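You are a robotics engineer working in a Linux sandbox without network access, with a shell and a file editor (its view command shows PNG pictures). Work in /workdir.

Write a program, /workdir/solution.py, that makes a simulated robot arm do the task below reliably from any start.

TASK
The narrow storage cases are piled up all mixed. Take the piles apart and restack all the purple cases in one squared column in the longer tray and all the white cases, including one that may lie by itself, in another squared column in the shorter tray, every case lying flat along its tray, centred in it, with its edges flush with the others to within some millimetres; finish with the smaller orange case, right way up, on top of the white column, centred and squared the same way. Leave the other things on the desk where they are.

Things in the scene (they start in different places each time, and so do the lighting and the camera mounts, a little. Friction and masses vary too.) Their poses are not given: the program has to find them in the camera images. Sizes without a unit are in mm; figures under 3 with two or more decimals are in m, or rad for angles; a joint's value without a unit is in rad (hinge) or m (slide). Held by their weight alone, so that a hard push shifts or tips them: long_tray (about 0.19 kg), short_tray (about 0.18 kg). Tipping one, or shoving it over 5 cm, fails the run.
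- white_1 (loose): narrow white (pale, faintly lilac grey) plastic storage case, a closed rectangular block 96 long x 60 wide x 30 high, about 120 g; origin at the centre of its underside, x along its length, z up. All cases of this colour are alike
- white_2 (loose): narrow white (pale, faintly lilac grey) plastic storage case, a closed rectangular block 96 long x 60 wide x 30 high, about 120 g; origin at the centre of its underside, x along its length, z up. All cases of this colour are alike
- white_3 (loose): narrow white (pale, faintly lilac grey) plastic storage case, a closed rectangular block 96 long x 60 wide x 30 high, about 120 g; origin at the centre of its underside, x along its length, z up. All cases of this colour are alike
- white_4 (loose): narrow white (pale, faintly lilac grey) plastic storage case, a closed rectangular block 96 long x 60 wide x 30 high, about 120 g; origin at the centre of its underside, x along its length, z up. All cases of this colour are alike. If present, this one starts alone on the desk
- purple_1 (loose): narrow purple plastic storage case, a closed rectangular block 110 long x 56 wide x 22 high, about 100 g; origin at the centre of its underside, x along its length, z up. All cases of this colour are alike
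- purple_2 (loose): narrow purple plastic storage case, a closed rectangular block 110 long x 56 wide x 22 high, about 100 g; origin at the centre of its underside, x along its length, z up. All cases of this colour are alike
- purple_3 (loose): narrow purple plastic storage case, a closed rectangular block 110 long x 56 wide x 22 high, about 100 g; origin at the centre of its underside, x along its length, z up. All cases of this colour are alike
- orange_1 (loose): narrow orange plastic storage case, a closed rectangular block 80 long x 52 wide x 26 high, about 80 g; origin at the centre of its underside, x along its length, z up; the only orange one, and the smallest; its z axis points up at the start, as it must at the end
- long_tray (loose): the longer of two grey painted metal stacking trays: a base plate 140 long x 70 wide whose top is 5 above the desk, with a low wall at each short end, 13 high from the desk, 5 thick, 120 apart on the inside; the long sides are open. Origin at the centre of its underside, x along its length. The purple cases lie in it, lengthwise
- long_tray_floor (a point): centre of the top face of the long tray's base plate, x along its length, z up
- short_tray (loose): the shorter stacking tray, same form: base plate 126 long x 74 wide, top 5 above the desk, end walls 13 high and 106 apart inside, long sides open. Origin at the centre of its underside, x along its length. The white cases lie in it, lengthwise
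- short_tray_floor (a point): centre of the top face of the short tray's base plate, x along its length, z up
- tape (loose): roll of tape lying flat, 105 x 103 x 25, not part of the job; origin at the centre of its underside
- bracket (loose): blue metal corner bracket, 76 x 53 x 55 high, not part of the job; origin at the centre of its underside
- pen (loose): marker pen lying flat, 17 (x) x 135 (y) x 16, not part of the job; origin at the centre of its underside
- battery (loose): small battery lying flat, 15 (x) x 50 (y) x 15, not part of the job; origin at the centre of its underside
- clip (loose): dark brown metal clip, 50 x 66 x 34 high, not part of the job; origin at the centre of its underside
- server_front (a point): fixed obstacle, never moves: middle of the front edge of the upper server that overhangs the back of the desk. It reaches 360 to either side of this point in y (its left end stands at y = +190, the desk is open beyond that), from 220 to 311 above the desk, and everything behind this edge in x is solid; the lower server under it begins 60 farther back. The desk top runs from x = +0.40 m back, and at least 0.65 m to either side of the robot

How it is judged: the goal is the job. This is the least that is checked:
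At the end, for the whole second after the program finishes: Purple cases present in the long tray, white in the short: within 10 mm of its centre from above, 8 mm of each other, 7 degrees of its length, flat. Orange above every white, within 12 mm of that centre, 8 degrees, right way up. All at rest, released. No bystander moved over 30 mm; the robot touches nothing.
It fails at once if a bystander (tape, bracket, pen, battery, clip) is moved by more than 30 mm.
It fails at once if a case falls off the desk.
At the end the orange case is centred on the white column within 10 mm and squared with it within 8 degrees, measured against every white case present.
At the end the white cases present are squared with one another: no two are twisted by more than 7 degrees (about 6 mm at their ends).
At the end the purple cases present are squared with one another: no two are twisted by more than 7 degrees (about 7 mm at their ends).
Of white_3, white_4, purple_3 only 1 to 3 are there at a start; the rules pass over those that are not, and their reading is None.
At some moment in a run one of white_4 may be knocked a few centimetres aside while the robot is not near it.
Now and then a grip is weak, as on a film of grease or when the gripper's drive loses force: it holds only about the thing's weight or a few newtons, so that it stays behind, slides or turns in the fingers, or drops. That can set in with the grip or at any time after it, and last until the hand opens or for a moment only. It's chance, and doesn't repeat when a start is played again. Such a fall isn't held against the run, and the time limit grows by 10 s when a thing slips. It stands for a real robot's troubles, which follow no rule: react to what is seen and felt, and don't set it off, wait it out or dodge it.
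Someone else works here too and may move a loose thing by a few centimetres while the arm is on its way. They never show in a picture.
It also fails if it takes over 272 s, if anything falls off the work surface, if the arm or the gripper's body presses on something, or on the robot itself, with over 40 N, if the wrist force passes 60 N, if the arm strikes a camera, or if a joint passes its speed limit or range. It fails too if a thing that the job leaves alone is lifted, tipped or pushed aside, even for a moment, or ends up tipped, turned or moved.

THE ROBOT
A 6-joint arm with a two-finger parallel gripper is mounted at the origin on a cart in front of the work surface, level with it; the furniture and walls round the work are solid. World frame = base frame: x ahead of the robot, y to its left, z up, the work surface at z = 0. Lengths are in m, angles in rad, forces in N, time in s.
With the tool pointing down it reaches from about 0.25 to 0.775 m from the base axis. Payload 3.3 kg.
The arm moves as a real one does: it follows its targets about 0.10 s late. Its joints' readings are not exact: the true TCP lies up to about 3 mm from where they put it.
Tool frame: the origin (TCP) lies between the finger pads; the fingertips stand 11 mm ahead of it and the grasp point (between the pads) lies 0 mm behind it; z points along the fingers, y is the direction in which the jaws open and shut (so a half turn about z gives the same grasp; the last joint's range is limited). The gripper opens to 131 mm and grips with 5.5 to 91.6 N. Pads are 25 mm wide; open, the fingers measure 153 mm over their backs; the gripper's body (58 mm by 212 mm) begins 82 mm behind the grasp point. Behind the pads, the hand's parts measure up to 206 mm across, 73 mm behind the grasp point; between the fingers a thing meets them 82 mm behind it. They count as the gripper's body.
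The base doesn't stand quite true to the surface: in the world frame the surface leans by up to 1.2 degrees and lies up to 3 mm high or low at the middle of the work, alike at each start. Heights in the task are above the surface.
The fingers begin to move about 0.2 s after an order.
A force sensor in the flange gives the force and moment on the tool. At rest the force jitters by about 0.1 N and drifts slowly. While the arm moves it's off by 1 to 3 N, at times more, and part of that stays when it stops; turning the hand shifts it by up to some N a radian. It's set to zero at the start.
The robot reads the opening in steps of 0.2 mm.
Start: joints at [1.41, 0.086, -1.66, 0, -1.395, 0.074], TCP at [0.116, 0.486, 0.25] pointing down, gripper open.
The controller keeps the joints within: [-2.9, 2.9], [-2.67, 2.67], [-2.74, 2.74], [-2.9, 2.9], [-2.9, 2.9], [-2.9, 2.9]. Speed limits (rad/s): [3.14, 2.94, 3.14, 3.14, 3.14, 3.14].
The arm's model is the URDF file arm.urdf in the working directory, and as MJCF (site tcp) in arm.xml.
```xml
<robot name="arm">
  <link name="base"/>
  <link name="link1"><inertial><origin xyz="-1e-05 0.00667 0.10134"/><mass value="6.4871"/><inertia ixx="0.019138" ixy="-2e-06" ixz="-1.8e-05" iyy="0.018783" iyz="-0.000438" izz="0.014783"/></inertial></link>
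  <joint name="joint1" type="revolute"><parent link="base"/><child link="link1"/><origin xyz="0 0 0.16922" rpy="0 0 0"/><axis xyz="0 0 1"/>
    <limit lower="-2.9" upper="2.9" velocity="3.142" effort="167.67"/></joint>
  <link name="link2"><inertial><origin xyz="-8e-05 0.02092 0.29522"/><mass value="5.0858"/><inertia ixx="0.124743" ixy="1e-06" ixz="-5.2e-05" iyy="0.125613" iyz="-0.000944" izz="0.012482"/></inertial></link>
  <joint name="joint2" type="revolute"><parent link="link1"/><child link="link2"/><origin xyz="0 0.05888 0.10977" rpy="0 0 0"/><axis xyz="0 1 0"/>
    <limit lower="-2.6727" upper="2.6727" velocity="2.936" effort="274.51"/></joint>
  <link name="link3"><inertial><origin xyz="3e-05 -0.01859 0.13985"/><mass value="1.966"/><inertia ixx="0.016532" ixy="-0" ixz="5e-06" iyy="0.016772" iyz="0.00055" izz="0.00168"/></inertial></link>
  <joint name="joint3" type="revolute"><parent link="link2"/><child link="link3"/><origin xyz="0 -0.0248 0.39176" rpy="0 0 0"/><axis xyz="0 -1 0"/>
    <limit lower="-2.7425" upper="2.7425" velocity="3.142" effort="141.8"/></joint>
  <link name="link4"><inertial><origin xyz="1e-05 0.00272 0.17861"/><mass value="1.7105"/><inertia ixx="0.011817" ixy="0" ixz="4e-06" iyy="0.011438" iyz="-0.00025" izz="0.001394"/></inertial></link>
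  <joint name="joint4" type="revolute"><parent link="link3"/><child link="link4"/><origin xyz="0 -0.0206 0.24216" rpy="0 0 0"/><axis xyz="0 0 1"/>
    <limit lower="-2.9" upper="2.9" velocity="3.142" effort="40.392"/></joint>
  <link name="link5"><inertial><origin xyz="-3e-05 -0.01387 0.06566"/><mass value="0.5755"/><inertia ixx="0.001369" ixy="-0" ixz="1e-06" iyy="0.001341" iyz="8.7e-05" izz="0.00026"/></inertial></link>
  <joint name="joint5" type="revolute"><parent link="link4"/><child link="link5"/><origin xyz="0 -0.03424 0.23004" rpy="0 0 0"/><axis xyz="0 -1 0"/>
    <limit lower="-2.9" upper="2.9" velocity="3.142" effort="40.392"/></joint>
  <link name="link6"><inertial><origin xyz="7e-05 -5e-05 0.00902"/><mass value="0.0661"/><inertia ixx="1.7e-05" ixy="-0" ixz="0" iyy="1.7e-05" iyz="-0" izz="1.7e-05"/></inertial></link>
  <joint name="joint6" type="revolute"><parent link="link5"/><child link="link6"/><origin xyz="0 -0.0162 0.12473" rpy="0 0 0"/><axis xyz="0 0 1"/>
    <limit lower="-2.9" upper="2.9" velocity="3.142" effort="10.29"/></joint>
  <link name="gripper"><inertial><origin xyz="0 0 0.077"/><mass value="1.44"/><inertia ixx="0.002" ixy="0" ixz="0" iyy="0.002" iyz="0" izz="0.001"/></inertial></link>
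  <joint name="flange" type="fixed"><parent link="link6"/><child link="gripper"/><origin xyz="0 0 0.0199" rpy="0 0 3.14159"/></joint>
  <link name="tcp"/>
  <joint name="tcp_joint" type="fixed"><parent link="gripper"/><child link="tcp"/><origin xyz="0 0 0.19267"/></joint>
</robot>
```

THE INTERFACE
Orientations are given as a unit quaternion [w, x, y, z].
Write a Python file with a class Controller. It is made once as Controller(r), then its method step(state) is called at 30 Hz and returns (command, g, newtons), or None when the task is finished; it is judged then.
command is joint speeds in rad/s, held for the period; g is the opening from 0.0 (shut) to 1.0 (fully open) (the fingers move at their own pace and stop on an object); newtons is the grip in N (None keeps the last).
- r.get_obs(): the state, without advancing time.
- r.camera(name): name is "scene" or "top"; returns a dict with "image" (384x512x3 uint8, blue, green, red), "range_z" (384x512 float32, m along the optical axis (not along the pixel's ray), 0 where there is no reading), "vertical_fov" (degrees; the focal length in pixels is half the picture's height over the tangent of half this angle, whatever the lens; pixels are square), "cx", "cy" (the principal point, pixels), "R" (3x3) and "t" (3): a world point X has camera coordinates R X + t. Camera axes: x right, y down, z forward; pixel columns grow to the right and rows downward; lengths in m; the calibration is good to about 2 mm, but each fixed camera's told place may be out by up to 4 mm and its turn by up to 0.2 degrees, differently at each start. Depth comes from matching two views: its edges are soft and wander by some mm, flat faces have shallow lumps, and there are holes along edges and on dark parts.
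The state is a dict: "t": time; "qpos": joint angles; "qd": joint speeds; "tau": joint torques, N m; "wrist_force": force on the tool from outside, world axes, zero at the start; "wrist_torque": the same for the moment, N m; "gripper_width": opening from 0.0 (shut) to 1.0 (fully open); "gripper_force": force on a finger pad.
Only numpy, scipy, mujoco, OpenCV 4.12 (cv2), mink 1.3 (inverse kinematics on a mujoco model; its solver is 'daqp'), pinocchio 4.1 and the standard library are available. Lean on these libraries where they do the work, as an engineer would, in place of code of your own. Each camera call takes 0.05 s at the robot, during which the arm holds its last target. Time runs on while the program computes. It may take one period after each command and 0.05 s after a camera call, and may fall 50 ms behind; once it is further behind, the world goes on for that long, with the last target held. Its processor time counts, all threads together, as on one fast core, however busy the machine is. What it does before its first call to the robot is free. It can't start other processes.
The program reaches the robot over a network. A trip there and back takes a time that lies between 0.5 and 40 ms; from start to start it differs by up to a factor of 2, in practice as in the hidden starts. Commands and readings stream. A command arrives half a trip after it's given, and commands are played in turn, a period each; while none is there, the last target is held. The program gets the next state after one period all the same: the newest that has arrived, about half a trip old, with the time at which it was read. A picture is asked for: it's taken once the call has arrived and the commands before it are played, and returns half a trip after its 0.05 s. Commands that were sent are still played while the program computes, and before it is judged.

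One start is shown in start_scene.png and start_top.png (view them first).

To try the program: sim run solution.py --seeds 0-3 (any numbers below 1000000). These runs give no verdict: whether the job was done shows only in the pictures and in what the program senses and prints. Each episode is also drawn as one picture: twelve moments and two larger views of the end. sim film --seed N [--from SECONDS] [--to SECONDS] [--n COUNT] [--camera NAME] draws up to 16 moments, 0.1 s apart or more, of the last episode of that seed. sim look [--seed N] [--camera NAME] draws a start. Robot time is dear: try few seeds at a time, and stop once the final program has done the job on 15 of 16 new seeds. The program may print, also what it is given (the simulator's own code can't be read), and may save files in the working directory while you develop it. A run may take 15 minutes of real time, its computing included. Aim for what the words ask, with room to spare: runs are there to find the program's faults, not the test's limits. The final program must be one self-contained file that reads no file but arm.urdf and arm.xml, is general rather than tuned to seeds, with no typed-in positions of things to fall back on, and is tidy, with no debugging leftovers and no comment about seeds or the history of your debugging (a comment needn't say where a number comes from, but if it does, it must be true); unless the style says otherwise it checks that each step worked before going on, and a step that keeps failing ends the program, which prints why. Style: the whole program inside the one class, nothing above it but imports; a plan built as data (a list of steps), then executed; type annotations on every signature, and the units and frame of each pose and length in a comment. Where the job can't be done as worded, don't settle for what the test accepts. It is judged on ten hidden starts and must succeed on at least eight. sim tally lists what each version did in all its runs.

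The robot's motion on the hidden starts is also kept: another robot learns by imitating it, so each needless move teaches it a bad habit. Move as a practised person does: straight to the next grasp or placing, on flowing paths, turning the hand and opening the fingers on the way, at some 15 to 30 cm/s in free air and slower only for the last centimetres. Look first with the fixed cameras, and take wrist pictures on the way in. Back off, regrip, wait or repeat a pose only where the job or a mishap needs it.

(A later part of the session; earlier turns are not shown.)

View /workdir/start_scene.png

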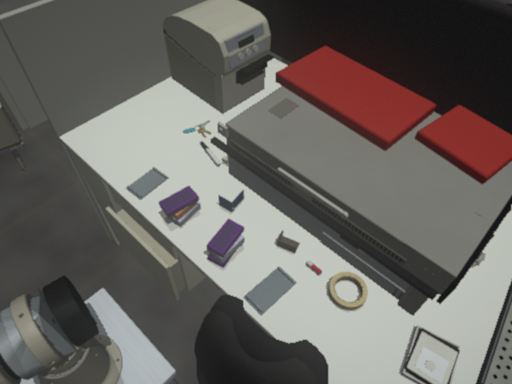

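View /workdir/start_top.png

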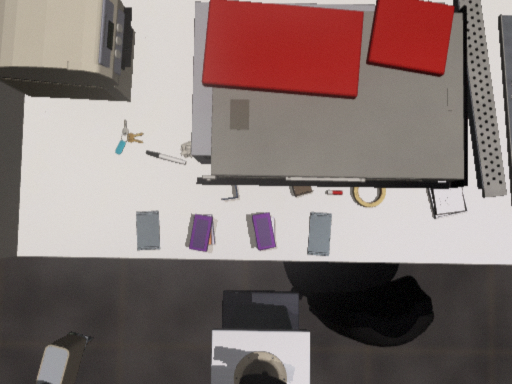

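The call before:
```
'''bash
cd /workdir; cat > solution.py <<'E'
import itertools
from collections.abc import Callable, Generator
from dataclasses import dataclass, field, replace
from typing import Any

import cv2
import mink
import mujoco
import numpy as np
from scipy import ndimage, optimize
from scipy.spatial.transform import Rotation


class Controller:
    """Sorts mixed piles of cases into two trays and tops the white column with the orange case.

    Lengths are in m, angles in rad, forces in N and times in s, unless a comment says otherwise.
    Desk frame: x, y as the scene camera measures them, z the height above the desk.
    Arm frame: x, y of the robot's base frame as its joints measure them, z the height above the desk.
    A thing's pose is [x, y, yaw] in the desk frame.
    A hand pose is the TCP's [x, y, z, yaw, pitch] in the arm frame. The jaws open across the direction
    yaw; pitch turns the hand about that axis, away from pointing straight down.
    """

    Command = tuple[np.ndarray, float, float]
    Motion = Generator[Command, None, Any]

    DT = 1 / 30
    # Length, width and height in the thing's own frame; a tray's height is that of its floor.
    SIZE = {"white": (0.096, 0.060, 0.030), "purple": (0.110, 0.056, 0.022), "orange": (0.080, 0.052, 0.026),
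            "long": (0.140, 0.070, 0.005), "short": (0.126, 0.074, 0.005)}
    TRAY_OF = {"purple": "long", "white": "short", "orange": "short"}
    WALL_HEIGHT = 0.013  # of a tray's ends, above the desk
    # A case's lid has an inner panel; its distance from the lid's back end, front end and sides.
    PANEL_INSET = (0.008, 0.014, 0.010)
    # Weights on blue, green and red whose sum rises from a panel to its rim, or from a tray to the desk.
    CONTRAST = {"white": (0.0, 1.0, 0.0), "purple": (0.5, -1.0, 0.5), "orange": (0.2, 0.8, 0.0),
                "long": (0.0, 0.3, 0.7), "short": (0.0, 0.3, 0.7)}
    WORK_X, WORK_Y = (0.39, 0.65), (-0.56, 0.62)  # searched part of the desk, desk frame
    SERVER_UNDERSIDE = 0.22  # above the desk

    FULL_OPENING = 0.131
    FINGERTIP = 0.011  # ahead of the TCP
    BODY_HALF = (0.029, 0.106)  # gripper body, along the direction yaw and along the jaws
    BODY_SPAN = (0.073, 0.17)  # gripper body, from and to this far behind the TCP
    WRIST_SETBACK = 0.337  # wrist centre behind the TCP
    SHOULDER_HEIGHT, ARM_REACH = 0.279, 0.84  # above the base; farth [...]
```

            via = np.array([0.44, 0.06])  # arm frame; keeps the hand away from the chair
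            before, after = (np.linalg.norm(via - corner[:2]) for corner in corners)
            corners.insert(1, np.r_[via, (after * corners[0] + before * corners[1])[2:] / (before + after)])
        shares = np.linspace(1 / 15, 1.0, 15)
        for leg in itertools.pairwise(corners):
            lower, higher = sorted(leg, key=lambda corner: corner[2])
            spots = higher[:2] + shares[:, None] * (lower - higher)[:2]
            needs = np.array([self._floor(spot, points) for spot in spots]) + under + 0.025
            higher[2] = max(higher[2], needs.max())
            lower[2] = max(lower[2], np.max(higher[2] + (needs - higher[2]) / shares))
        return [start, *corners, goal]

    def _rounded(self, corners: list[np.ndarray]) -> np.ndarray:
        """Dense hand poses along a polyline with its corners rounded off."""
        corners = [corners[0], *(b for a, b in itertools.pairwise(corners) if np.linalg.norm(b - a) > 1e-4)]
        path = [corners[0]]
        share = np.linspace(0.0, 1.0, 25)[:, None]
        for before, corner, after in zip(corners, corners[1:], corners[2:]):
            ends = []
            for other in (before, after):
                leg = other - corner
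                length = max(np.linalg.norm(leg[:3]), 1e-6)
                upright = np.linalg.norm(leg[:2]) < 1e-6 and np.linalg.norm(leg[3:]) < 1e-6
                ends.append(corner + leg * (min(0.035 / length, 0.9) if upright else min(0.09 / length, 0.5)))
            path.extend((1 - share) ** 2 * ends[0] + 2 * share * (1 - share) * corner + share ** 2 * ends[1])
        return np.array([*path, corners[-1]])

    def _timed(self, path: np.ndarray) -> np.ndarray:
        """One hand pose per period along a path: brisk in free air, slow at the end."""
        scale = np.array([1.0, 1.0, 1.0, self.TURN_RADIUS, self.WRIST_SETBACK])
        length = np.r_[0.0, np.cumsum(np.linalg.norm(np.diff(path, axis=0) * scale, axis=1))]
        if length[-1] < 2e-4:
            return path[-1:]
        s = np.linspace(0.0, length[-1], int(length[-1] / 0.002) + 5)
        path = np.column_stack([np.interp(s, length, column) for column in path.T])
        reachable = np.maximum(path[0, 0] - s, path[-1, 0] - s[::-1])
        path[:, 0] = np.minimum(path[:, 0], np.maximum(self._x_limit(*path[:, 2:].T), reachable))
        bend = np.linalg.norm(np.gradient(np.gradient(path * scale, s, axis=0), s, axis=0), axis=1)
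        # Squared speeds, limited by the bends, the nearness of the end and the acceleration.
        limit = np.minimum(self.SPEED ** 2, 1.5 * self.ACCELERATION / (ndimage.uniform_filter1d(bend, 5) + 1e-6))
        limit = np.minimum(limit, (0.025 + 4.0 * s[::-1]) ** 2)
        limit[[0, -1]] = 0.0
        gain = 2 * self.ACCELERATION * s
        limit = np.minimum.accumulate(limit - gain) + gain
        limit = np.minimum.accumulate((limit + gain)[::-1])[::-1] - gain
        speed = np.sqrt(np.maximum(limit, 0.0))
        times = np.r_[0.0, np.cumsum(2 * np.diff(s) / (speed[1:] + speed[:-1]))]
        ticks = np.arange(-self.DT, times[-1] + 2 * self.DT, self.DT)
        poses = np.column_stack([np.interp(ticks, times, column) for column in path.T])
        return ndimage.uniform_filter1d(poses, 3, axis=0, mode="nearest")[1:]

    def _travel(self, goal: np.ndarray, aim: Callable[[], np.ndarray]) -> Motion:
        """Move to a hand pose in one sweep. Where the path turns down, aim() gives the goal afresh."""
        for _ in range(self.MAX_FAILURES):
            poses = self._timed(self._rounded(self._route(goal)))
            near = np.linalg.norm(poses[:, :2] - goal[:2], axis=1) < 0.012
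            turn = max(int(np.argmax(near)), int(np.argmax(poses[:, 2])))
            yield from self._follow(poses[:turn])
            change = aim() - goal
            goal = goal + change
            if np.linalg.norm(change[:3]) < 0.008 and abs(change[3]) < 0.12:
                rest = poses[turn:]
                blend = np.minimum(np.arange(1, len(rest) + 1) / min(8, len(rest)), 1.0)[:, None]
                yield from self._follow(rest + change * blend ** 2 * (3 - 2 * blend), landing=True)
                return
        raise self.Failure("the goal keeps moving")

    def _follow(self, poses: np.ndarray, landing: bool = False) -> Motion:
        """Play hand poses, watching the grip and the wrist. A landing ends early if the load meets its support."""
        forces = [self.state["wrist_force"]]
        for pose in poses:
            yield self._command(pose)
            yield from self._check_grip()
            forces.append(self.state["wrist_force"])
            push = forces[-1] - np.median(forces[-10:], axis=0)
            if landing and self.held and push[2] > self.LANDING_FORCE and pose[2] < poses[-1, 2] + 0.025:
                yield self._command(self._raised(self._measured_hand(), 0.003))
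                yield from self._wait(0.3)
                return
            if np.linalg.norm([*push[:2], max(push[2], 0.0)]) > self.BUMP_FORCE:
                yield self._command(self._measured_hand())
                yield from self._wait(0.2)
                self.lost_track = True
                raise self.Failure("the hand bumped into something")

    def _feel_down(self, level: float) -> Motion:
        """Creep down until the load is borne, which is expected at a TCP height; then take the pressure off."""
        forces = [self.state["wrist_force"][2]]
        while (above := self._measured_hand()[2] - level) > -0.003:
            enough = self.TOUCH_FORCE if above < 0.003 else self.LANDING_FORCE
            if np.mean(forces[-2:]) - np.median(forces[-15:]) > enough or forces[-1] - forces[0] > self.BUMP_FORCE:
                break
            if self.hand[2] < level + above - 0.005:
                break  # the arm no longer follows
            yield self._command(self._raised(self.hand, -self.CREEP * self.DT))
            yield from self._check_grip()
            forces.append(self.state["wrist_force"][2])
        yield self._command(self._raised(self.hand, self._measured_hand()[2] - self.hand[2]))

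    # ------------------------------------------------------------------ surveying

    def _first_look(self) -> None:
        """Find the desk, the overhang, the trays and the piles, and line the two cameras up."""
        shots = {name: self.r.camera(name) for name in ("top", "scene")}
        planes = []
        for name, shot in shots.items():
            self.to_base[name] = np.eye(4)
            points = self._points(self._view(name, shot))
            planes.append(self._desk_plane(points[self._over_desk(points) & (np.abs(points[..., 2]) < 0.025)][::3]))
            self.to_base[name][2, [0, 1, 3]] = planes[-1]
        self.desk = np.mean(planes, axis=0)
        top, scene = (self._view(name, shot) for name, shot in shots.items())
        self.trays = self._find_trays(top)

        # Least squares for the top camera's xy minus the scene camera's, as a linear function of y.
        normal, right = np.diag(np.array([0.01, 0.005, 0.01, 0.005]) ** -2.0), np.zeros(4)
        for thing in [*self.trays.values(), *self._plateaus([top, scene])]:
            fits = [self._search(thing, [view], 0.02, 0.25) for view in (top, scene)]
            if all(fit.pose is not None for fit in fits):
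                weight = np.linalg.inv(sum(np.linalg.inv(fit.info)[:2, :2] for fit in fits) + 1e-6 * np.eye(2))
                model = np.kron(np.eye(2), [1.0, thing.pose[1]])
                normal += model.T @ weight @ model
                right += model.T @ weight @ (fits[0].pose - fits[1].pose)[:2]
        shift = np.linalg.solve(normal, right)
        self.to_base["top"][:2, [3, 1]] += shift.reshape(2, 2)
        self.offset[:4] = 0.4 * shift
        for tray in self.trays.values():
            tray.pose[:2] -= shift.reshape(2, 2) @ [1.0, tray.pose[1]]
        top = self._view("top", shots["top"])

        x, y, z = self._points(top)[top.depth > 0].T
        self.server_x = float(np.percentile(x[(z > self.SERVER_UNDERSIDE) & (x > 0.5) & (np.abs(y) < 0.3)], 0.3))
        self._survey([top, scene])
        if not self.cases:
            raise self.Failure("no cases were found")
        self.total_height = self._stacked_height()
        self.lone_cases = [case.pose[:2] for case in self.cases if self._bottom(case) < 0.012]

    def _view(self, name: str, shot: dict[str, Any]) -> View:
        depth = shot["range_z"]
        focal = depth.shape[0] / 2 / np.tan(np.radians(shot["vertical_fov"]) / 2)
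        lens = np.array([[focal, 0.0, shot["cx"]], [0.0, focal, shot["cy"]], [0.0, 0.0, 1.0]])
        project = lens @ np.c_[shot["R"], shot["t"]] @ self.to_base[name]
        inverse = np.linalg.inv(project[:, :3])
        eye = -inverse @ project[:, 3]
        height = np.where(depth > 0, depth * (self.pixels @ inverse[2].astype(np.float32)) + np.float32(eye[2]), -9)
        height = np.where(depth > 0, height, cv2.dilate(height, np.ones((3, 3))))
        height[height < -8] = 1.0
        return self.View(name, shot["image"], depth, height, project, eye)

    def _points(self, view: View) -> np.ndarray:
        """Desk-frame point per pixel; the camera's own position where there is no reading."""
        return cv2.transform(self.pixels * view.depth[..., None], np.c_[np.linalg.inv(view.project[:, :3]), view.eye])

    def _pixel(self, view: View, points: np.ndarray) -> np.ndarray:
        """[column, row] of desk-frame points."""
        pixel = points @ view.project[:, :3].T + view.project[:, 3]
        return pixel[..., :2] / pixel[..., 2:]

    def _over_desk(self, points: np.ndarray) -> np.ndarray:
        return ((points[..., 0] > self.WORK_X[0]) & (points[..., 0] < self.WORK_X[1])
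                & (points[..., 1] > self.WORK_Y[0]) & (points[..., 1] < self.WORK_Y[1]))

    def _overhead(self, view: View) -> np.ndarray:
        """The pixels on or next to anything taller than a column: the arm, the server, the chair."""
        return cv2.dilate(((view.height > 0.175) & (view.depth > 0)).astype(np.uint8), np.ones((9, 9))) > 0

    def _desk_plane(self, points: np.ndarray) -> np.ndarray:
        """[a, b, c] of the plane z = a x + b y + c under whatever lies on it."""
        design, keep = np.c_[points[:, :2], np.ones(len(points))], np.ones(len(points), bool)
        for band in (0.012, 0.007, 0.005, 0.005, 0.005):
            plane = np.linalg.lstsq(design[keep], points[keep, 2], rcond=None)[0]
            keep = np.abs(points[:, 2] - design @ plane) < band
        return plane

    def _patch(self, view: View, picture: np.ndarray, pose: np.ndarray, z: float, half: np.ndarray,
               spacing: float) -> np.ndarray:
        """A picture redrawn on the level z round a pose, `half` pixels each way, columns along its yaw."""
        axes = self._axes(pose[2]).T * spacing
        plane = np.vstack([np.c_[axes, pose[:2] - axes @ half], [0.0, 0.0, z], [0.0, 0.0, 1.0]])
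        return cv2.warpPerspective(picture, view.project @ plane, tuple(2 * half + 1), borderMode=cv2.BORDER_REPLICATE,
                                   flags=cv2.INTER_LINEAR | cv2.WARP_INVERSE_MAP)

    def _find_trays(self, top: View) -> dict[str, Thing]:
        """Try both trays on every low, dark patch of the desk and keep the best pair."""
        spacing, middle = 0.004, np.array([np.mean(self.WORK_X), np.mean(self.WORK_Y), 0.0])
        half = np.round(np.array([np.ptp(self.WORK_X), np.ptp(self.WORK_Y)]) / 2 / spacing).astype(int)
        red = self._patch(top, top.image, middle, 0.005, half, spacing)[..., 2]
        low = np.abs(self._patch(top, top.height, middle, 0.005, half, spacing) - 0.005) < 0.014
        dark = low & (red < 0.93 * np.median(red[low]))
        inside = ndimage.distance_transform_edt(np.pad(dark, 1))[1:-1, 1:-1] * spacing
        found = {"long": [], "short": []}
        while inside.max() > 0.02:
            row, column = np.unravel_index(inside.argmax(), inside.shape)
            inside[max(row - 10, 0):row + 11] = 0.0
            start = middle + np.r_[(np.array([column, row]) - half) * spacing, 0.0]
            for kind, fits in found.items():
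                fit = self._search(self.Thing(kind, start, self.SIZE[kind][2]), [top], 0.05, 0.7)
                if fit.pose is not None:
                    fits.append(fit)
        pairs = [pair for pair in itertools.product(*found.values())
                 if np.linalg.norm(pair[0].pose[:2] - pair[1].pose[:2]) > 0.06]
        if not pairs:
            raise self.Failure("the two trays were not found")
        best = max(pairs, key=lambda pair: sum(fit.support * fit.share for fit in pair))
        return {kind: self.Thing(kind, fit.pose, self.SIZE[kind][2]) for kind, fit in zip(found, best)}

    def _plateaus(self, views: list[View]) -> list[Thing]:
        """Rough poses of the case-sized plateaus in the first view, tallest first."""
        top = views[0]
        points = self._points(top)
        height = cv2.medianBlur(top.height, 3)
        height[self._overhead(top) | (height > 0.175) | ~self._over_desk(points)] = 0.0
        cases = []
        while (core := cv2.erode(height, cv2.getStructuringElement(cv2.MORPH_ELLIPSE, (7, 7)))).max() > 0.014:
            peak = np.unravel_index(core.argmax(), core.shape)
            labels, _ = ndimage.label(height > core[peak] - 0.007)
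            region = labels == labels[peak]
            height[cv2.dilate(region.astype(np.uint8), np.ones((7, 7))) > 0] = 0.0
            xy = points[region & (top.depth > 0), :2]
            spread, directions = np.linalg.eigh(np.cov(xy.T))
            width, length = np.sqrt(12 * spread)
            if 0.06 < length < 0.14 and 0.035 < width < 0.085:
                pose = np.r_[xy.mean(axis=0), self._half_turn(np.arctan2(directions[1, 1], directions[0, 1]))]
                case = self.Thing(None, pose, float(np.median(top.height[region])))
                if self._identify(case, views):
                    self._measure_height(case, views)
                    cases.append(case)
        return cases

    def _survey(self, views: list[View]) -> None:
        """Find everything afresh in a clear pair of views (top, scene)."""
        self.cases = []
        for case in self._plateaus(views):
            if self._settle(case, views):
                self.cases.append(case)
        for tray in self.trays.values():
            self._track(tray, views)
        for _ in range(3):
            if self.total_height - self._stacked_height() < 0.012 or (stray := self._find_stray(views)) is None:
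                break
            self.cases.append(stray)
        self._update_clutter(views[0])
        self.lost_track = False

    def _settle(self, case: Thing, views: list[View]) -> bool:
        """Refine a roughly known case; returns whether it is one and lies flat."""
        flips = (0.0, np.pi) if abs(case.pose[2]) > 1.0 else (0.0,)
        fit = max((self._search(replace(case, pose=case.pose + [0.0, 0.0, flip]), views, 0.016, 0.3) for flip in flips),
                  key=lambda each: each.support)
        if fit.support < 15:
            return False
        heights = self._patch(views[0], views[0].height, fit.pose, case.top, np.array([10, 5]), 0.003)
        slopes = [np.polyfit(np.arange(n) * 0.003, heights.mean(axis=axis), 1)[0] for axis, n in enumerate((21, 11))]
        if abs(slopes[0]) > 0.2 or abs(slopes[1]) > 0.3:
            return False
        case.pose, case.info, case.readings = fit.pose, fit.info, {}
        case.upside_down = case.kind == "orange" and fit.panel_share < 0.25
        self._measure_height(case, views)
        return True

    def _unexplained(self, points: np.ndarray) -> np.ndarray:
        """Which desk-frame points stand up from the desk and belong to no known case or tray."""
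        result = self._over_desk(points) & (points[:, 2] > 0.014) & (points[:, 2] < 0.175)
        for thing in [*self.cases, *self.trays.values()]:
            size = np.array(self.SIZE[thing.kind] if thing.kind else (0.12, 0.09, 0.02))
            local = (points - np.r_[thing.pose[:2], thing.top - size[2] / 2]) @ self._rotation(thing)
            if not thing.tilt.any():
                local[:, 2] = np.maximum(local[:, 2], 0.0)  # a stack reaches down to the desk
            twisted_pile = thing.top > 0.04 and not thing.tilt.any() and not self._tray_under(thing)
            margin = 0.028 if twisted_pile else 0.012
            result &= (np.abs(local) > size / 2 + [margin, margin, 0.016]).any(axis=1)
        return result

    def _update_clutter(self, top: View) -> None:
        """Renew the clutter wherever the top view shows the desk free of the arm."""
        def free(points: np.ndarray) -> np.ndarray:
            return (np.linalg.norm(points[:, :2] - self.hand[:2], axis=1) > 0.2) | (self.hand[0] < self.WORK_X[0])

        overhead = self._overhead(top)
        new = self._points(top)[~overhead & (top.height > 0.014) & (top.height < 0.175)][::2]
        column, row = np.round(self._pixel(top, self.clutter)).astype(int).T
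        points = np.vstack([self.clutter[overhead[row, column] | ~free(self.clutter)], new[free(new)]])
        self.clutter = points[self._unexplained(points)]

    def _box_heights(self, thing: Thing, eye: np.ndarray, rays: np.ndarray, to_desk: bool) -> np.ndarray:
        """Height at which each ray from the eye meets a case, or its whole stack if to_desk; 0 for a miss."""
        half, rotation = np.array(self.SIZE[thing.kind]) / 2, self._rotation(thing)
        if to_desk:
            half[2] = thing.top / 2
        origin, directions = (eye - np.r_[thing.pose[:2], thing.top - half[2]]) @ rotation, rays @ rotation
        middle, spread = -origin / directions, half / np.abs(directions)
        enter, leave = (middle - spread).max(axis=-1), (middle + spread).min(axis=-1)
        return np.where(leave > enter, eye[2] + enter * rays[..., 2], 0.0)

    def _find_stray(self, views: list[View]) -> Thing | None:
        """A fallen case in any attitude: the box that best explains the depth round an unexplained lump."""
        top = views[0]
        points = self._points(top)
        lumps = self._unexplained(points.reshape(-1, 3)).reshape(top.depth.shape) & ~self._overhead(top)
        labels, count = ndimage.label(ndimage.binary_opening(ndimage.binary_closing(lumps)))
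        best_gain, best = 0.0, None
        for label in range(1, count + 1):
            region = (labels == label) & lumps
            if region.sum() < 70:
                continue
            upper = region & (top.height >= np.median(top.height[region]))
            kind = self._kind_of(np.median(top.image[upper], axis=0))
            stray, gain = self._fit_box(kind, points[region], views)
            if gain > best_gain:
                best_gain, best = gain, stray
        if best is None:
            return None
        flat = replace(best, tilt=np.zeros(2))
        return flat if np.linalg.norm(best.tilt) < 0.25 and self._settle(flat, views) else best

    def _fit_box(self, kind: str, lump: np.ndarray, views: list[View]) -> tuple[Thing, float]:
        """The case that fits a lump of desk-frame points, and by how much it lowers the depth misfit (0: no fit)."""
        centre, peak, size = lump.mean(axis=0), np.percentile(lump[:, 2], 95), np.array(self.SIZE[kind])
        windows = []
        for view in views:
            column, row = np.round(self._pixel(view, centre)).astype(int)
            window = np.s_[max(row - 30, 0):row + 31, max(column - 30, 0):column + 31]
            rays = self.pixels[window] @ np.linalg.inv(view.project[:, :3]).T
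            known = [self._box_heights(thing, view.eye, rays, not thing.tilt.any())
                     for thing in (*self.cases, *self.trays.values())]
            valid = (view.depth[window] > 0) & ~self._overhead(view)[window] & (view.height[window] > -0.01)
            windows.append((view.eye, rays, np.max(known, axis=0), view.height[window], valid))

        def box(values: np.ndarray) -> Controller.Thing:
            return self.Thing(kind, values[:3].copy(), values[3] + size[2] / 2, values[4:].copy())

        def misfit(values: np.ndarray) -> np.ndarray:
            return np.concatenate([
                (cv2.GaussianBlur(np.maximum(known, self._box_heights(box(values), eye, rays, False)), (0, 0), 1.3)
                 - seen)[valid][::2] for eye, rays, known, seen, valid in windows])

        def slopes(values: np.ndarray) -> np.ndarray:
            steps = np.diag([0.002, 0.002, 0.05, 0.002, 0.05, 0.05])
            return np.column_stack([(misfit(values + d) - misfit(values - d)) / (2 * d.sum()) for d in steps])

        def cost(values: np.ndarray) -> float:
            return float(np.log1p((misfit(values) / 0.005) ** 2).sum())

        major = np.linalg.eigh(np.cov(lump[:, :2].T))[1][:, 1]
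        starts = []
        for turn, axis, angle in itertools.product((0.0, np.pi / 2), (0, 1), np.radians([-60, -30, 5, 30, 60, 90])):
            yaw = self._half_turn(np.arctan2(major[1], major[0]) + turn)
            values = np.r_[centre[:2], yaw, 0.0, angle * self._axes(yaw)[axis]]
            extent = np.abs(self._rotation(box(values))[2]) @ size / 2
            values[3] = max(peak - extent, extent)
            starts.append(values)
        values = min((optimize.least_squares(misfit, start, slopes, loss="cauchy", f_scale=0.005, max_nfev=12,
                                             x_scale=[1, 1, 25, 1, 25, 25]).x for start in sorted(starts, key=cost)[:4]),
                     key=cost)
        covered = np.concatenate([(self._box_heights(box(values), eye, rays, False) > known)[valid][::2]
                                  for eye, rays, known, _, valid in windows])
        good = covered.sum() > 80 and np.percentile(np.abs(misfit(values)[covered]), 75) < 0.006
        return self._least_tilted(box(values)), (cost(values - [0, 0, 0, 1, 0, 0]) - cost(values)) * good

    def _least_tilted(self, case: Thing) -> Thing:
        """The same box with whichever large face is more upward as its lid."""
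        rotation = self._rotation(case)
        length_axis, normal = rotation[:, 0], rotation[:, 2] * np.copysign(1.0, rotation[2, 2])
        if case.kind == "orange" and normal[2] < 0.25 and abs(length_axis[2]) < 0.35:
            forward = self._rolling_axis(np.arctan2(length_axis[1], length_axis[0]))
            normal = normal * np.sign(normal[:2] @ [-forward[1], forward[0]])  # on its side: always roll it one way
        axis = np.array([-normal[1], normal[0]]) / max(np.linalg.norm(normal[:2]), 1e-9)
        tilt = axis * np.arccos(np.clip(normal[2], -1.0, 1.0))
        level = Rotation.from_rotvec([*-tilt, 0.0]).apply(length_axis)
        return replace(case, pose=np.r_[case.pose[:2], self._half_turn(np.arctan2(level[1], level[0]))], tilt=tilt)

    # ------------------------------------------------------------------ tracking

    def _look(self, names: tuple[str, ...], skip: Thing | None = None) -> list[View]:
        """Take pictures and bring every thing that shows in them up to date."""
        views = [self._view(name, self.r.camera(name)) for name in names]
        for thing in [*self.cases, *self.trays.values()]:
            if thing is not skip and not thing.tilt.any():
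                self._track(thing, views)
        if names[0] == "top":
            self._update_clutter(views[0])
        else:
            self.clutter = self.clutter[self._unexplained(self.clutter)]
        return views

    def _track(self, thing: Thing, views: list[View]) -> None:
        """Update one flat thing; it takes good evidence to say that it has moved, or is gone."""
        if thing.kind is None:
            case = replace(thing)
            if self._identify(case, views):
                fit = self._search(case, views, 0.026, 0.9)
                if fit.support >= 16 and fit.share > 0.4:
                    thing.kind, thing.pose, thing.info = case.kind, fit.pose, fit.info
                    self._measure_height(thing, views)
            return
        fit = self._locate(thing, views, 0.064, 0.6)
        if fit.pose is None:
            if thing in self.cases and self._lid_shares(thing, thing.pose, views)[1] > 0.12:
                self.lost_track = True
            return
        change = fit.pose - thing.pose
        laden = thing not in self.cases and any(self._tray_under(case) is thing for case in self.cases)
        if np.linalg.norm(change[:2]) > (0.006 if laden else 0.004) or abs(change[2]) > 0.07:
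            if fit.support >= 12:
                thing.pose, thing.info = fit.pose, fit.info
        elif not laden:
            thing.info = 0.8 * thing.info + fit.info
            thing.pose = thing.pose + np.linalg.solve(thing.info, fit.info @ change)
        if thing.readings:
            self._measure_height(thing, views)

    def _locate(self, thing: Thing, views: list[View], reach: float, turn: float) -> Fit:
        """Fit a thing where it is believed to be; unless that fits well, search within a distance and an angle."""
        near = self._fit(thing, thing.pose, views, turn > 0)
        if near.hidden or (near.pose is not None and near.share > 0.6):
            return near
        far = self._search(thing, views, reach, turn)
        if far.pose is not None and (np.linalg.norm(far.pose[:2] - thing.pose[:2]) < 0.004
                                     or (far.support > 1.2 * near.support + 3 and far.share > 0.4)):
            return far
        return near if near.pose is not None else self.Fit()

    def _lid(self, case: Thing, view: View) -> tuple[np.ndarray, np.ndarray]:
        """Colours and heights seen on the middle of a case's lid."""
        colours, heights = (self._patch(view, picture, case.pose, case.top, np.array([10, 5]), 0.003)
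                            for picture in (view.image, view.height))
        level = np.abs(heights - case.top) < 0.008
        return colours[level], heights[level]

    def _lid_shares(self, case: Thing, pose: np.ndarray, views: list[View]) -> tuple[float, float]:
        """For a case at a pose: the shares of its lid where the depth agrees, and where it shows something lower."""
        half = np.round((np.array(self.SIZE[case.kind][:2]) / 2 - 0.009) / 0.003).astype(int)
        rise = np.array([self._patch(view, view.height, pose, case.top, half, 0.003) for view in views]) - case.top
        return (np.abs(rise) < 0.008).any(axis=0).mean(), (rise < -0.012).any(axis=0).mean()

    def _kind_of(self, colour: np.ndarray) -> str:
        blue, green, red = colour
        return "orange" if red > 1.4 * blue else "purple" if green < 0.78 * blue else "white"

    def _identify(self, case: Thing, views: list[View]) -> bool:
        """Set a case's kind from the colour of its lid; returns whether enough of it shows."""
        colours = np.vstack([self._lid(case, view)[0] for view in views])
        if len(colours) < 50:
            return False
        case.kind = self._kind_of(np.median(colours, axis=0))
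        return True

    def _measure_height(self, case: Thing, views: list[View]) -> None:
        """Update a lid's height: the mean of its readings, rounded to a stack of whole cases if one is that high."""
        for view in views:
            _, heights = self._lid(case, view)
            if len(heights) > 150:
                case.readings.setdefault(view.name, []).append(float(heights.mean()))
        if not case.readings:
            return
        seen = np.mean([np.mean(heights) for heights in case.readings.values()])
        tray = self._tray_under(case)
        white, purple, orange = (self.SIZE[kind][2] for kind in ("white", "purple", "orange"))
        below = itertools.product(range(5), range(4), range(1 if case.kind == "orange" else 2))
        stacks = np.array(list(below)) @ [white, purple, orange] + self.SIZE[case.kind][2] + (tray.top if tray else 0.0)
        nearest = stacks[np.argmin(np.abs(stacks - seen))]
        case.top = float(nearest if abs(nearest - seen) < 0.0035 else seen)

    def _edges(self, thing: Thing, view: View, yaw: float) -> list[tuple[int, int, float, float, float, float, bool]]:
        """A thing's edges in its own frame: (axis across, outward sign, place, from, to, height, is panel)."""
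        half = np.array(self.SIZE[thing.kind][:2]) / 2
        back, front, side = self.PANEL_INSET
        outline = np.array([-half, half])
        panel = outline + [[back, side], [-front, -side]]
        towards_eye = self._axes(yaw) @ (view.eye[:2] - thing.pose[:2])
        edges = []
        for axis, (end, sign) in itertools.product((0, 1), enumerate((-1, 1))):
            if thing.kind in self.TRAY_OF:
                boxes = [(outline, thing.top, False), (panel, thing.top, True)]
            elif sign * towards_eye[axis] > half[axis]:  # this side of the tray faces the camera
                boxes = [(outline, 0.0, False)]
            else:  # blur merges an end wall's top with its dark inner face
                boxes = [(outline, thing.top if axis else (thing.top + self.WALL_HEIGHT) / 2, False)]
            edges += [(axis, sign, box[end, axis], box[0, 1 - axis] + 0.003, box[1, 1 - axis] - 0.003, z, is_panel)
                      for box, z, is_panel in boxes]
        return edges

    def _search(self, thing: Thing, views: list[View], reach: float, turn: float) -> Fit:
        """Slide and turn the thing's edges over the pictures, then refine the best match."""
        spacing, is_case = 0.002, thing.kind in self.TRAY_OF
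        size = np.round(np.array(self.SIZE[thing.kind][:2]) / 2 / spacing).astype(int)
        n = round(reach / spacing)
        half = size + n + 8
        contrast = np.float32([self.CONTRAST[thing.kind]]) / (0.025 if is_case else 0.06)

        def summed(picture: np.ndarray, box: np.ndarray, centre: np.ndarray) -> np.ndarray:
            """For every trial shift, the sum over a box of pixels round a centre."""
            column, row = half + np.round(centre).astype(int) - n
            sums = cv2.boxFilter(picture, -1, tuple(box), normalize=False)
            return sums[row:row + 2 * n + 1, column:column + 2 * n + 1]

        best, pose = -np.inf, thing.pose
        for yaw in thing.pose[2] + 0.07 * np.arange(-round(turn / 0.07), round(turn / 0.07) + 1):
            score, around = 0.0, np.r_[thing.pose[:2], yaw]
            for view in views:
                image = self._patch(view, view.image, around, thing.top, half, spacing).astype(np.float32)
                rise = self._patch(view, view.height, around, thing.top, half, spacing) - np.float32(thing.top)
                seen = cv2.erode((rise < 0.014).astype(np.float32), np.ones((3, 3)))
                light = cv2.blur(cv2.cvtColor(image, cv2.COLOR_BGR2GRAY), (5, 5)) + 10
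                slopes = [cv2.Sobel(image, -1, 1 - axis, axis, scale=1 / 8) for axis in (0, 1)]
                signed = [np.tanh(cv2.transform(slope, contrast) / light) for slope in slopes]
                strong = [np.tanh(cv2.transform(np.abs(slope), np.full((1, 3), 4.0)) / light) for slope in slopes]
                ray = self._axes(yaw) @ (thing.pose[:2] - view.eye[:2]) / view.eye[2]
                for axis, sign, place, first, last, z, is_panel in self._edges(thing, view, yaw):
                    edge = strong[axis] if is_case and not is_panel else sign * signed[axis]
                    order = slice(None, None, 1 - 2 * axis)
                    box = np.array([1, round((last - first) / spacing) | 1])[order]
                    centre = np.array([place, (first + last) / 2])[order] + ray * (z - thing.top)
                    score = score + summed((edge - 0.25) * seen, box, centre / spacing) * (1.5 - 0.5 * axis)
                if is_case:
                    level = (np.abs(rise) < 0.008) - 2 * (rise < -0.013).astype(np.float32)
                    score = score + 0.1 * summed(level, 2 * size - 5, np.zeros(2))
            row, column = np.unravel_index(score.argmax(), score.shape)
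            if score[row, column] > best:
                best = score[row, column]
                pose = around + np.r_[(np.array([column, row]) - n) * spacing @ self._axes(yaw), 0.0]
        return self._fit(thing, pose, views, turn > 0)

    def _edge_offsets(self, thing: Thing, pose: np.ndarray, view: View) -> np.ndarray:
        """Per visible piece of edge: [axis, outward sign, place along it, is panel, outward offset, strength]."""
        pieces = []
        for axis, sign, place, first, last, z, is_panel in self._edges(thing, view, pose[2]):
            count = round((last - first) / 0.009)
            pieces += [(axis, sign, place, first + (i + 0.5) * (last - first) / count, z, is_panel)
                       for i in range(count)]
        axis, sign, place, along, z, is_panel = np.array(pieces).T
        steps = np.arange(-6, 7) * 0.001
        out = place[:, None, None] + sign[:, None, None] * steps[:, None]
        local = np.stack(np.broadcast_arrays(out, along[:, None, None] + [-0.003, 0.0, 0.003], z[:, None, None]), -1)
        local[axis == 1] = local[axis == 1][..., [1, 0, 2]]
        local[..., :2] = pose[:2] + local[..., :2] @ self._axes(pose[2])
        pixel = self._pixel(view, local).reshape(len(z), -1, 2).astype(np.float32)
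        colour = cv2.remap(view.image, pixel, None, cv2.INTER_LINEAR).reshape(len(z), -1, 3, 3).mean(axis=2)
        height = cv2.remap(view.height, pixel, None, cv2.INTER_NEAREST, borderValue=1.0)
        light = colour[:, 2:-2].mean(axis=2) + 5
        shadowed = (is_panel == 1) & (light.max(axis=1) > 1.4 * light.min(axis=1))
        seen = ((height > thing.top + 0.016).mean(axis=1) < 0.05) & ~shadowed

        profile = colour @ self.CONTRAST[thing.kind]
        if thing.kind in self.TRAY_OF:  # a lid's outline is where the colour departs from the rim's
            rim = is_panel == 0
            profile[rim] = np.linalg.norm(colour - colour[:, :2].mean(axis=1, keepdims=True), axis=2)[rim] / 2
        slope = (profile[:, 2:] - profile[:, :-2]) / (colour.mean(axis=(1, 2))[:, None] + 10)
        slope = ndimage.gaussian_filter1d(slope, 0.8, axis=1, mode="nearest")
        peak, rows = slope[:, 1:-1].argmax(axis=1) + 1, np.arange(len(z))
        before, top, after = (slope[rows, peak + i] for i in (-1, 0, 1))
        offset = steps[peak + 1] + 0.001 * np.clip((before - after) / (2 * (before - 2 * top + after) - 1e-9), -1, 1)
        strength = np.clip(top / 0.03, 0.0, 1.0) * (top >= np.maximum(before, after))
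        return np.c_[axis, sign, along, is_panel, offset, strength][seen]

    def _fit(self, thing: Thing, pose: np.ndarray, views: list[View], may_turn: bool) -> Fit:
        """Robust least-squares fit of a thing's edges from a pose within a few mm, checked against the depth."""
        is_case = thing.kind in self.TRAY_OF
        prior = np.diag(np.array([0.02, 0.02, 0.15 if may_turn else 0.003]) ** -2.0)
        for _ in range(2):
            tables = [self._edge_offsets(thing, pose, view) for view in views]
            axis, sign, along, is_panel, offset, strength = np.vstack(tables).T
            if (axis == 0).sum() < 3 or (axis == 1).sum() < 4:
                return self.Fit(hidden=True)
            jacobian = sign[:, None] * np.c_[self._axes(pose[2])[axis.astype(int)], (2 * axis - 1) * along]
            trust = strength ** 2 / np.where((is_panel == 0) & is_case, 0.003, 0.0015) ** 2
            change = np.zeros(3)
            for scale in (0.004, 0.002, 0.0015, 0.0012):
                weight = trust / (1 + ((offset - jacobian @ change) / scale) ** 2)
                info = jacobian.T @ (weight[:, None] * jacobian) + prior
                change = np.linalg.solve(info, jacobian.T @ (weight * offset))
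            pose = pose + change
        agrees = (np.abs(offset - jacobian @ change) < np.where(is_panel, 0.0018, 0.0024)) & (strength > 0.4)
        group = np.repeat(np.arange(len(views)), [len(table) for table in tables]) * 2 + is_panel
        unconfirmed = self.Fit(support=float(min(agrees.sum(), 11)))
        for direction in (0, 1):
            votes = [agrees[(axis == direction) & (group == each)] for each in np.unique(group)]
            if not any(vote.sum() >= 3 and vote.mean() > 0.6 for vote in votes):
                return unconfirmed
        if is_case:
            level, lower = self._lid_shares(thing, pose, views)
            if level < 0.12 or lower > 0.15 * level:
                return self.Fit()
        return self.Fit(pose, info, float(agrees.sum()), min(agrees[axis == 0].mean(), agrees[axis == 1].mean()),
                        (agrees @ is_panel) / max(is_panel.sum(), 1.0))
E
sed -i "s/c._lid(t,V)\[1\]/c._lid(t,V[0])[1]/; s#c.offset/.4#c.offset[:4]/.4#" off.py
sed -i "s/t=c.Thing(None if mode=='new' else kind,p+d,top,np.diag/t=c.Thing(None if mode=='new' else kind,p+d,top,info=np.diag/; s/        tray=kind in c.trays/        tray=kind in c.trays\n        if i==4 and kind=='long' and j>6: continue/" bench.py
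python off.py | cut -c1-60; python bench.py 0 1 2 3 4
```

View /workdir/a.png

```text
0 0.22 shift [-4.5 -0.9  2.9 -4.3] srv 0.614 172 desk -0.154
    long 5.0 4.6 [476.5  -1.2  -4.2] [array([ 0.1,  0.2, -0.
    short 5.0 6.3 [ 473.9 -382.1  -11.3] [array([ 0.1,  0. ,
    white 108.0 107.3 [474.1 378.8  13.9] [array([-0. , -0.3
    purple 74.0 74.7 [482.1 197.4 -27.5] [array([-0. ,  0.3,
    white 30.0 30.9 [ 478.8 -192.4  -12.7] [array([-0.4, -0.
1 0.25 shift [ 7.4  0.6 -1.   7.2] srv 0.609 167 desk 1.6980
    long 5.0 1.9 [ 462.7 -185.4    3. ] [array([ 0. ,  0.1, 
    short 5.0 4.8 [459.    3.5  -7.2] [array([-0.1, -0.3, -0
    purple 78.0 76.9 [471.7 198.2 -10.9] [array([-0. ,  0.3,
    white 52.0 52.1 [ 477.5 -374.5  -10.3] [array([-0.5, -0.
    white 30.0 31.6 [459.1 378.5 -10.1] [array([-0.3,  0.1, 
2 0.19 shift [-1.5  0.8 -5.4 -5.7] srv 0.615 140 desk 1.5405
    long 5.0 3.1 [458.9 380.9 -10. ] [array([ 0. , -0.3, -0.
    short 5.0 4.1 [462.5 196.1   3.9] [array([ 0.2,  0.1, -0
    purple 78.0 78.3 [469.7   3.6 -20.8] [array([0., 0., 0.]
    purple 74.0 73.0 [ 471.4 -382.9  -18.7] [array([-0.1,  0
3 0.21 shift [-3.1  0.3  0.8 -0.1] srv 0.615 581 desk 0.6329
    long 5.0 3.1 [461.7 192.7   2.9] [array([ 1. , -0.5, -0.
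    short 5.0 4.7 [471.3  -0.2  11.2] [array([ 0.2, -0.5, -0
    purple 74.0 73.9 [ 478.6 -373.8  -10.9] [array([0.1, 0. 
    white 30.0 29.3 [ 467.7 -195.4   -5. ] [None, array([-0.
4 0.22 shift [-0.7  4.1  1.8 -4.2] srv 0.608 121 desk 3.4040
    long 5.0 3.7 [ 462.3 -186.5   -2.5] [array([0. , 0.4, 0.
    short 5.0 6.8 [474.8 380.2   2.3] [array([ 0.2, -0.5, -0
    white 108.0 107.2 [470.3 191.5 -17.7] [array([ 0.8, -0.7
    purple 74.0 74.0 [ 478.4 -372.5  -17.7] [array([-0.1, -0
    white 30.0 29.5 [473.8   1.2  -0.3] [None, array([-0.1, 
5 0.22 shift [-1.5  0.7 -4.8 -7.3] srv 0.615 153 desk 3.4543
    long 5.0 5.3 [461.7   4.7   9.2] [array([0.3, 0.1, 0.2])
    short 5.0 3.1 [475.6 378.6   0.6] [array([ 0.1, -0.2,  0
    white 108.0 107.1 [ 482.7 -190.2    4. ] [array([-0.8,  
    purple 74.0 73.7 [460.6 192.8 -22.8] [array([-0.5, -0.1,
    white 30.0 28.6 [ 479.9 -377.1   -4.1] [array([-0.1,  0.
6 0.19 shift [ 5.  -2.6  0.7  2.8] srv 0.611 158 desk 1.4402
    long 5.0 6.0 [ 475.2 -185.7    2.4] [array([-0. ,  0.1, 
    short 5.0 6.8 [470.8 190.9  -4.2] [array([-0.1, -0.1,  0
    purple 78.0 76.8 [477.3 380.1  -0.3] [array([-0.5,  0.1,
    purple 74.0 73.0 [ 459.  -374.2  -24.6] [array([-0.3, -0
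7 0.21 shift [ 7.8 -1.5 -1.6  0. ] srv 0.61 159 desk 0.91124
    long 5.0 4.1 [ 453.  -182.7    6.6] [array([ 0.2,  0.1, 
    short 5.0 3.1 [ 460.2 -374.1    5.4] [array([-0. ,  0.1,
    purple 78.0 79.9 [483.3 389.    8. ] [array([0.1, 0.1, 0
    white 52.0 49.7 [469.3 194.4  23.8] [array([-0.1, -0.2, 
    white 30.0 27.3 [455.3   3.1 -12.4] [array([-0.4, -0.3, 
8 0.21 shift [-5.   0.3 -0.7  2.2] srv 0.616 132 desk -0.776
    long 5.0 4.9 [ 464.8 -378.9   -1.8] [array([-0.2, -0.2, 
    short 5.0 4.9 [ 463.9 -193.7    3.4] [array([0.2, 0.2, 0
    white 108.0 105.7 [457.   -7.2  -1.6] [array([-0.8,  0. 
    purple 74.0 73.9 [460.7 390.6  18. ] [array([-0.2, -0. ,
    white 30.0 32.7 [481.9 189.6  -6.6] [None, array([ 0.1, 
9 0.21 shift [ 0.5 -0.9  0.5  1.2] srv 0.613 122 desk 4.2459
    long 5.0 5.1 [480.1 377.3   9.9] [array([-0.3,  0.1, -0.
    short 5.0 4.6 [466.6   7.4   9.2] [array([0.1, 0.3, 0. ]
    white 108.0 109.6 [ 461.7 -179.3   -7.5] [array([-0. , -
    purple 74.0 75.9 [ 455.4 -376.4   10.3] [array([-0.2, -0
    white 30.0 29.9 [469.2 187.4  -4.8] [array([ 0.1, -0.2, 
10 0.33 shift [-0.8 -1.9 -1.  -1.7] srv 0.609 134 desk -0.62
    long 5.0 2.8 [472.1   0.3   6.6] [array([ 0.4,  0.2, -0.
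    short 5.0 5.7 [ 465.8 -381.1    1. ] [array([0.2, 0.1, 0
    white 108.0 109.7 [455.6 194.3 -22.6] [array([-0.1, -0. 
    purple 74.0 73.0 [ 460.4 -194.6   -4.5] [array([-0.3, -0
    white 30.0 29.4 [454.9 381.2   0.6] [array([-0.2, -0.2, 
11 0.24 shift [0.1 2.7 5.2 2.4] srv 0.614 237 desk -0.026074
    long 5.0 5.4 [473.   -7.2  -7. ] [array([ 0.3,  0.1, -0.
    short 5.0 1.4 [477.8 379.9  -9. ] [array([ 0.2, -0.1,  0
    white 108.0 109.7 [ 474.7 -386.8   -5.2] [array([-0.2, -
    purple 74.0 74.5 [ 470.  -187.4   -7.3] [array([-0.1, -0
    white 30.0 31.2 [461.6 183.    5.4] [array([-0.2,  0.2, 
('moved', 'case<.6') {'ok': 23, 'unseen': 14, 'WRONG': 2, 'lost': 11}
('moved', 'case>.6') {'ok': 553, 'WRONG': 10, 'lost': 29, 'unseen': 7}
('moved', 'tray<.6') {'ok': 4}
('moved', 'tray>.6') {'ok': 50, 'unseen': 5}
('new', 'case<.6') {'unseen': 31, 'ok': 19}
('new', 'case>.6') {'ok': 562, 'unseen': 35, 'WRONG': 2}
('same', 'case<.6') {'ok': 139}
('same', 'case>.6') {'ok': 598, 'WRONG': 1}
('same', 'tray<.6') {'ok': 270}
('same', 'tray>.6') {'ok': 55}
white 15 of 15 mean [0.5 0.3 0.7 0.6] std [1.7 0.8] big [(0, 6, array([4.6, 3.2, 0.7, 0.5])), (0, 59, array([ 4.7, -0.5,  0.7,  0.5]))]
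purple 13 of 13 mean [-0.2  0.1  0.8  0.6] std [0.6 1.1] big [(2, 6, array([-2.1,  0.6,  0.7,  0.5])), (4, 7, array([0.1, 3.3, 0.8, 1.2]))]
orange 4 of 5 mean [0.4 0.1 0.8 0.6] std [0.4 0.4] big []
```

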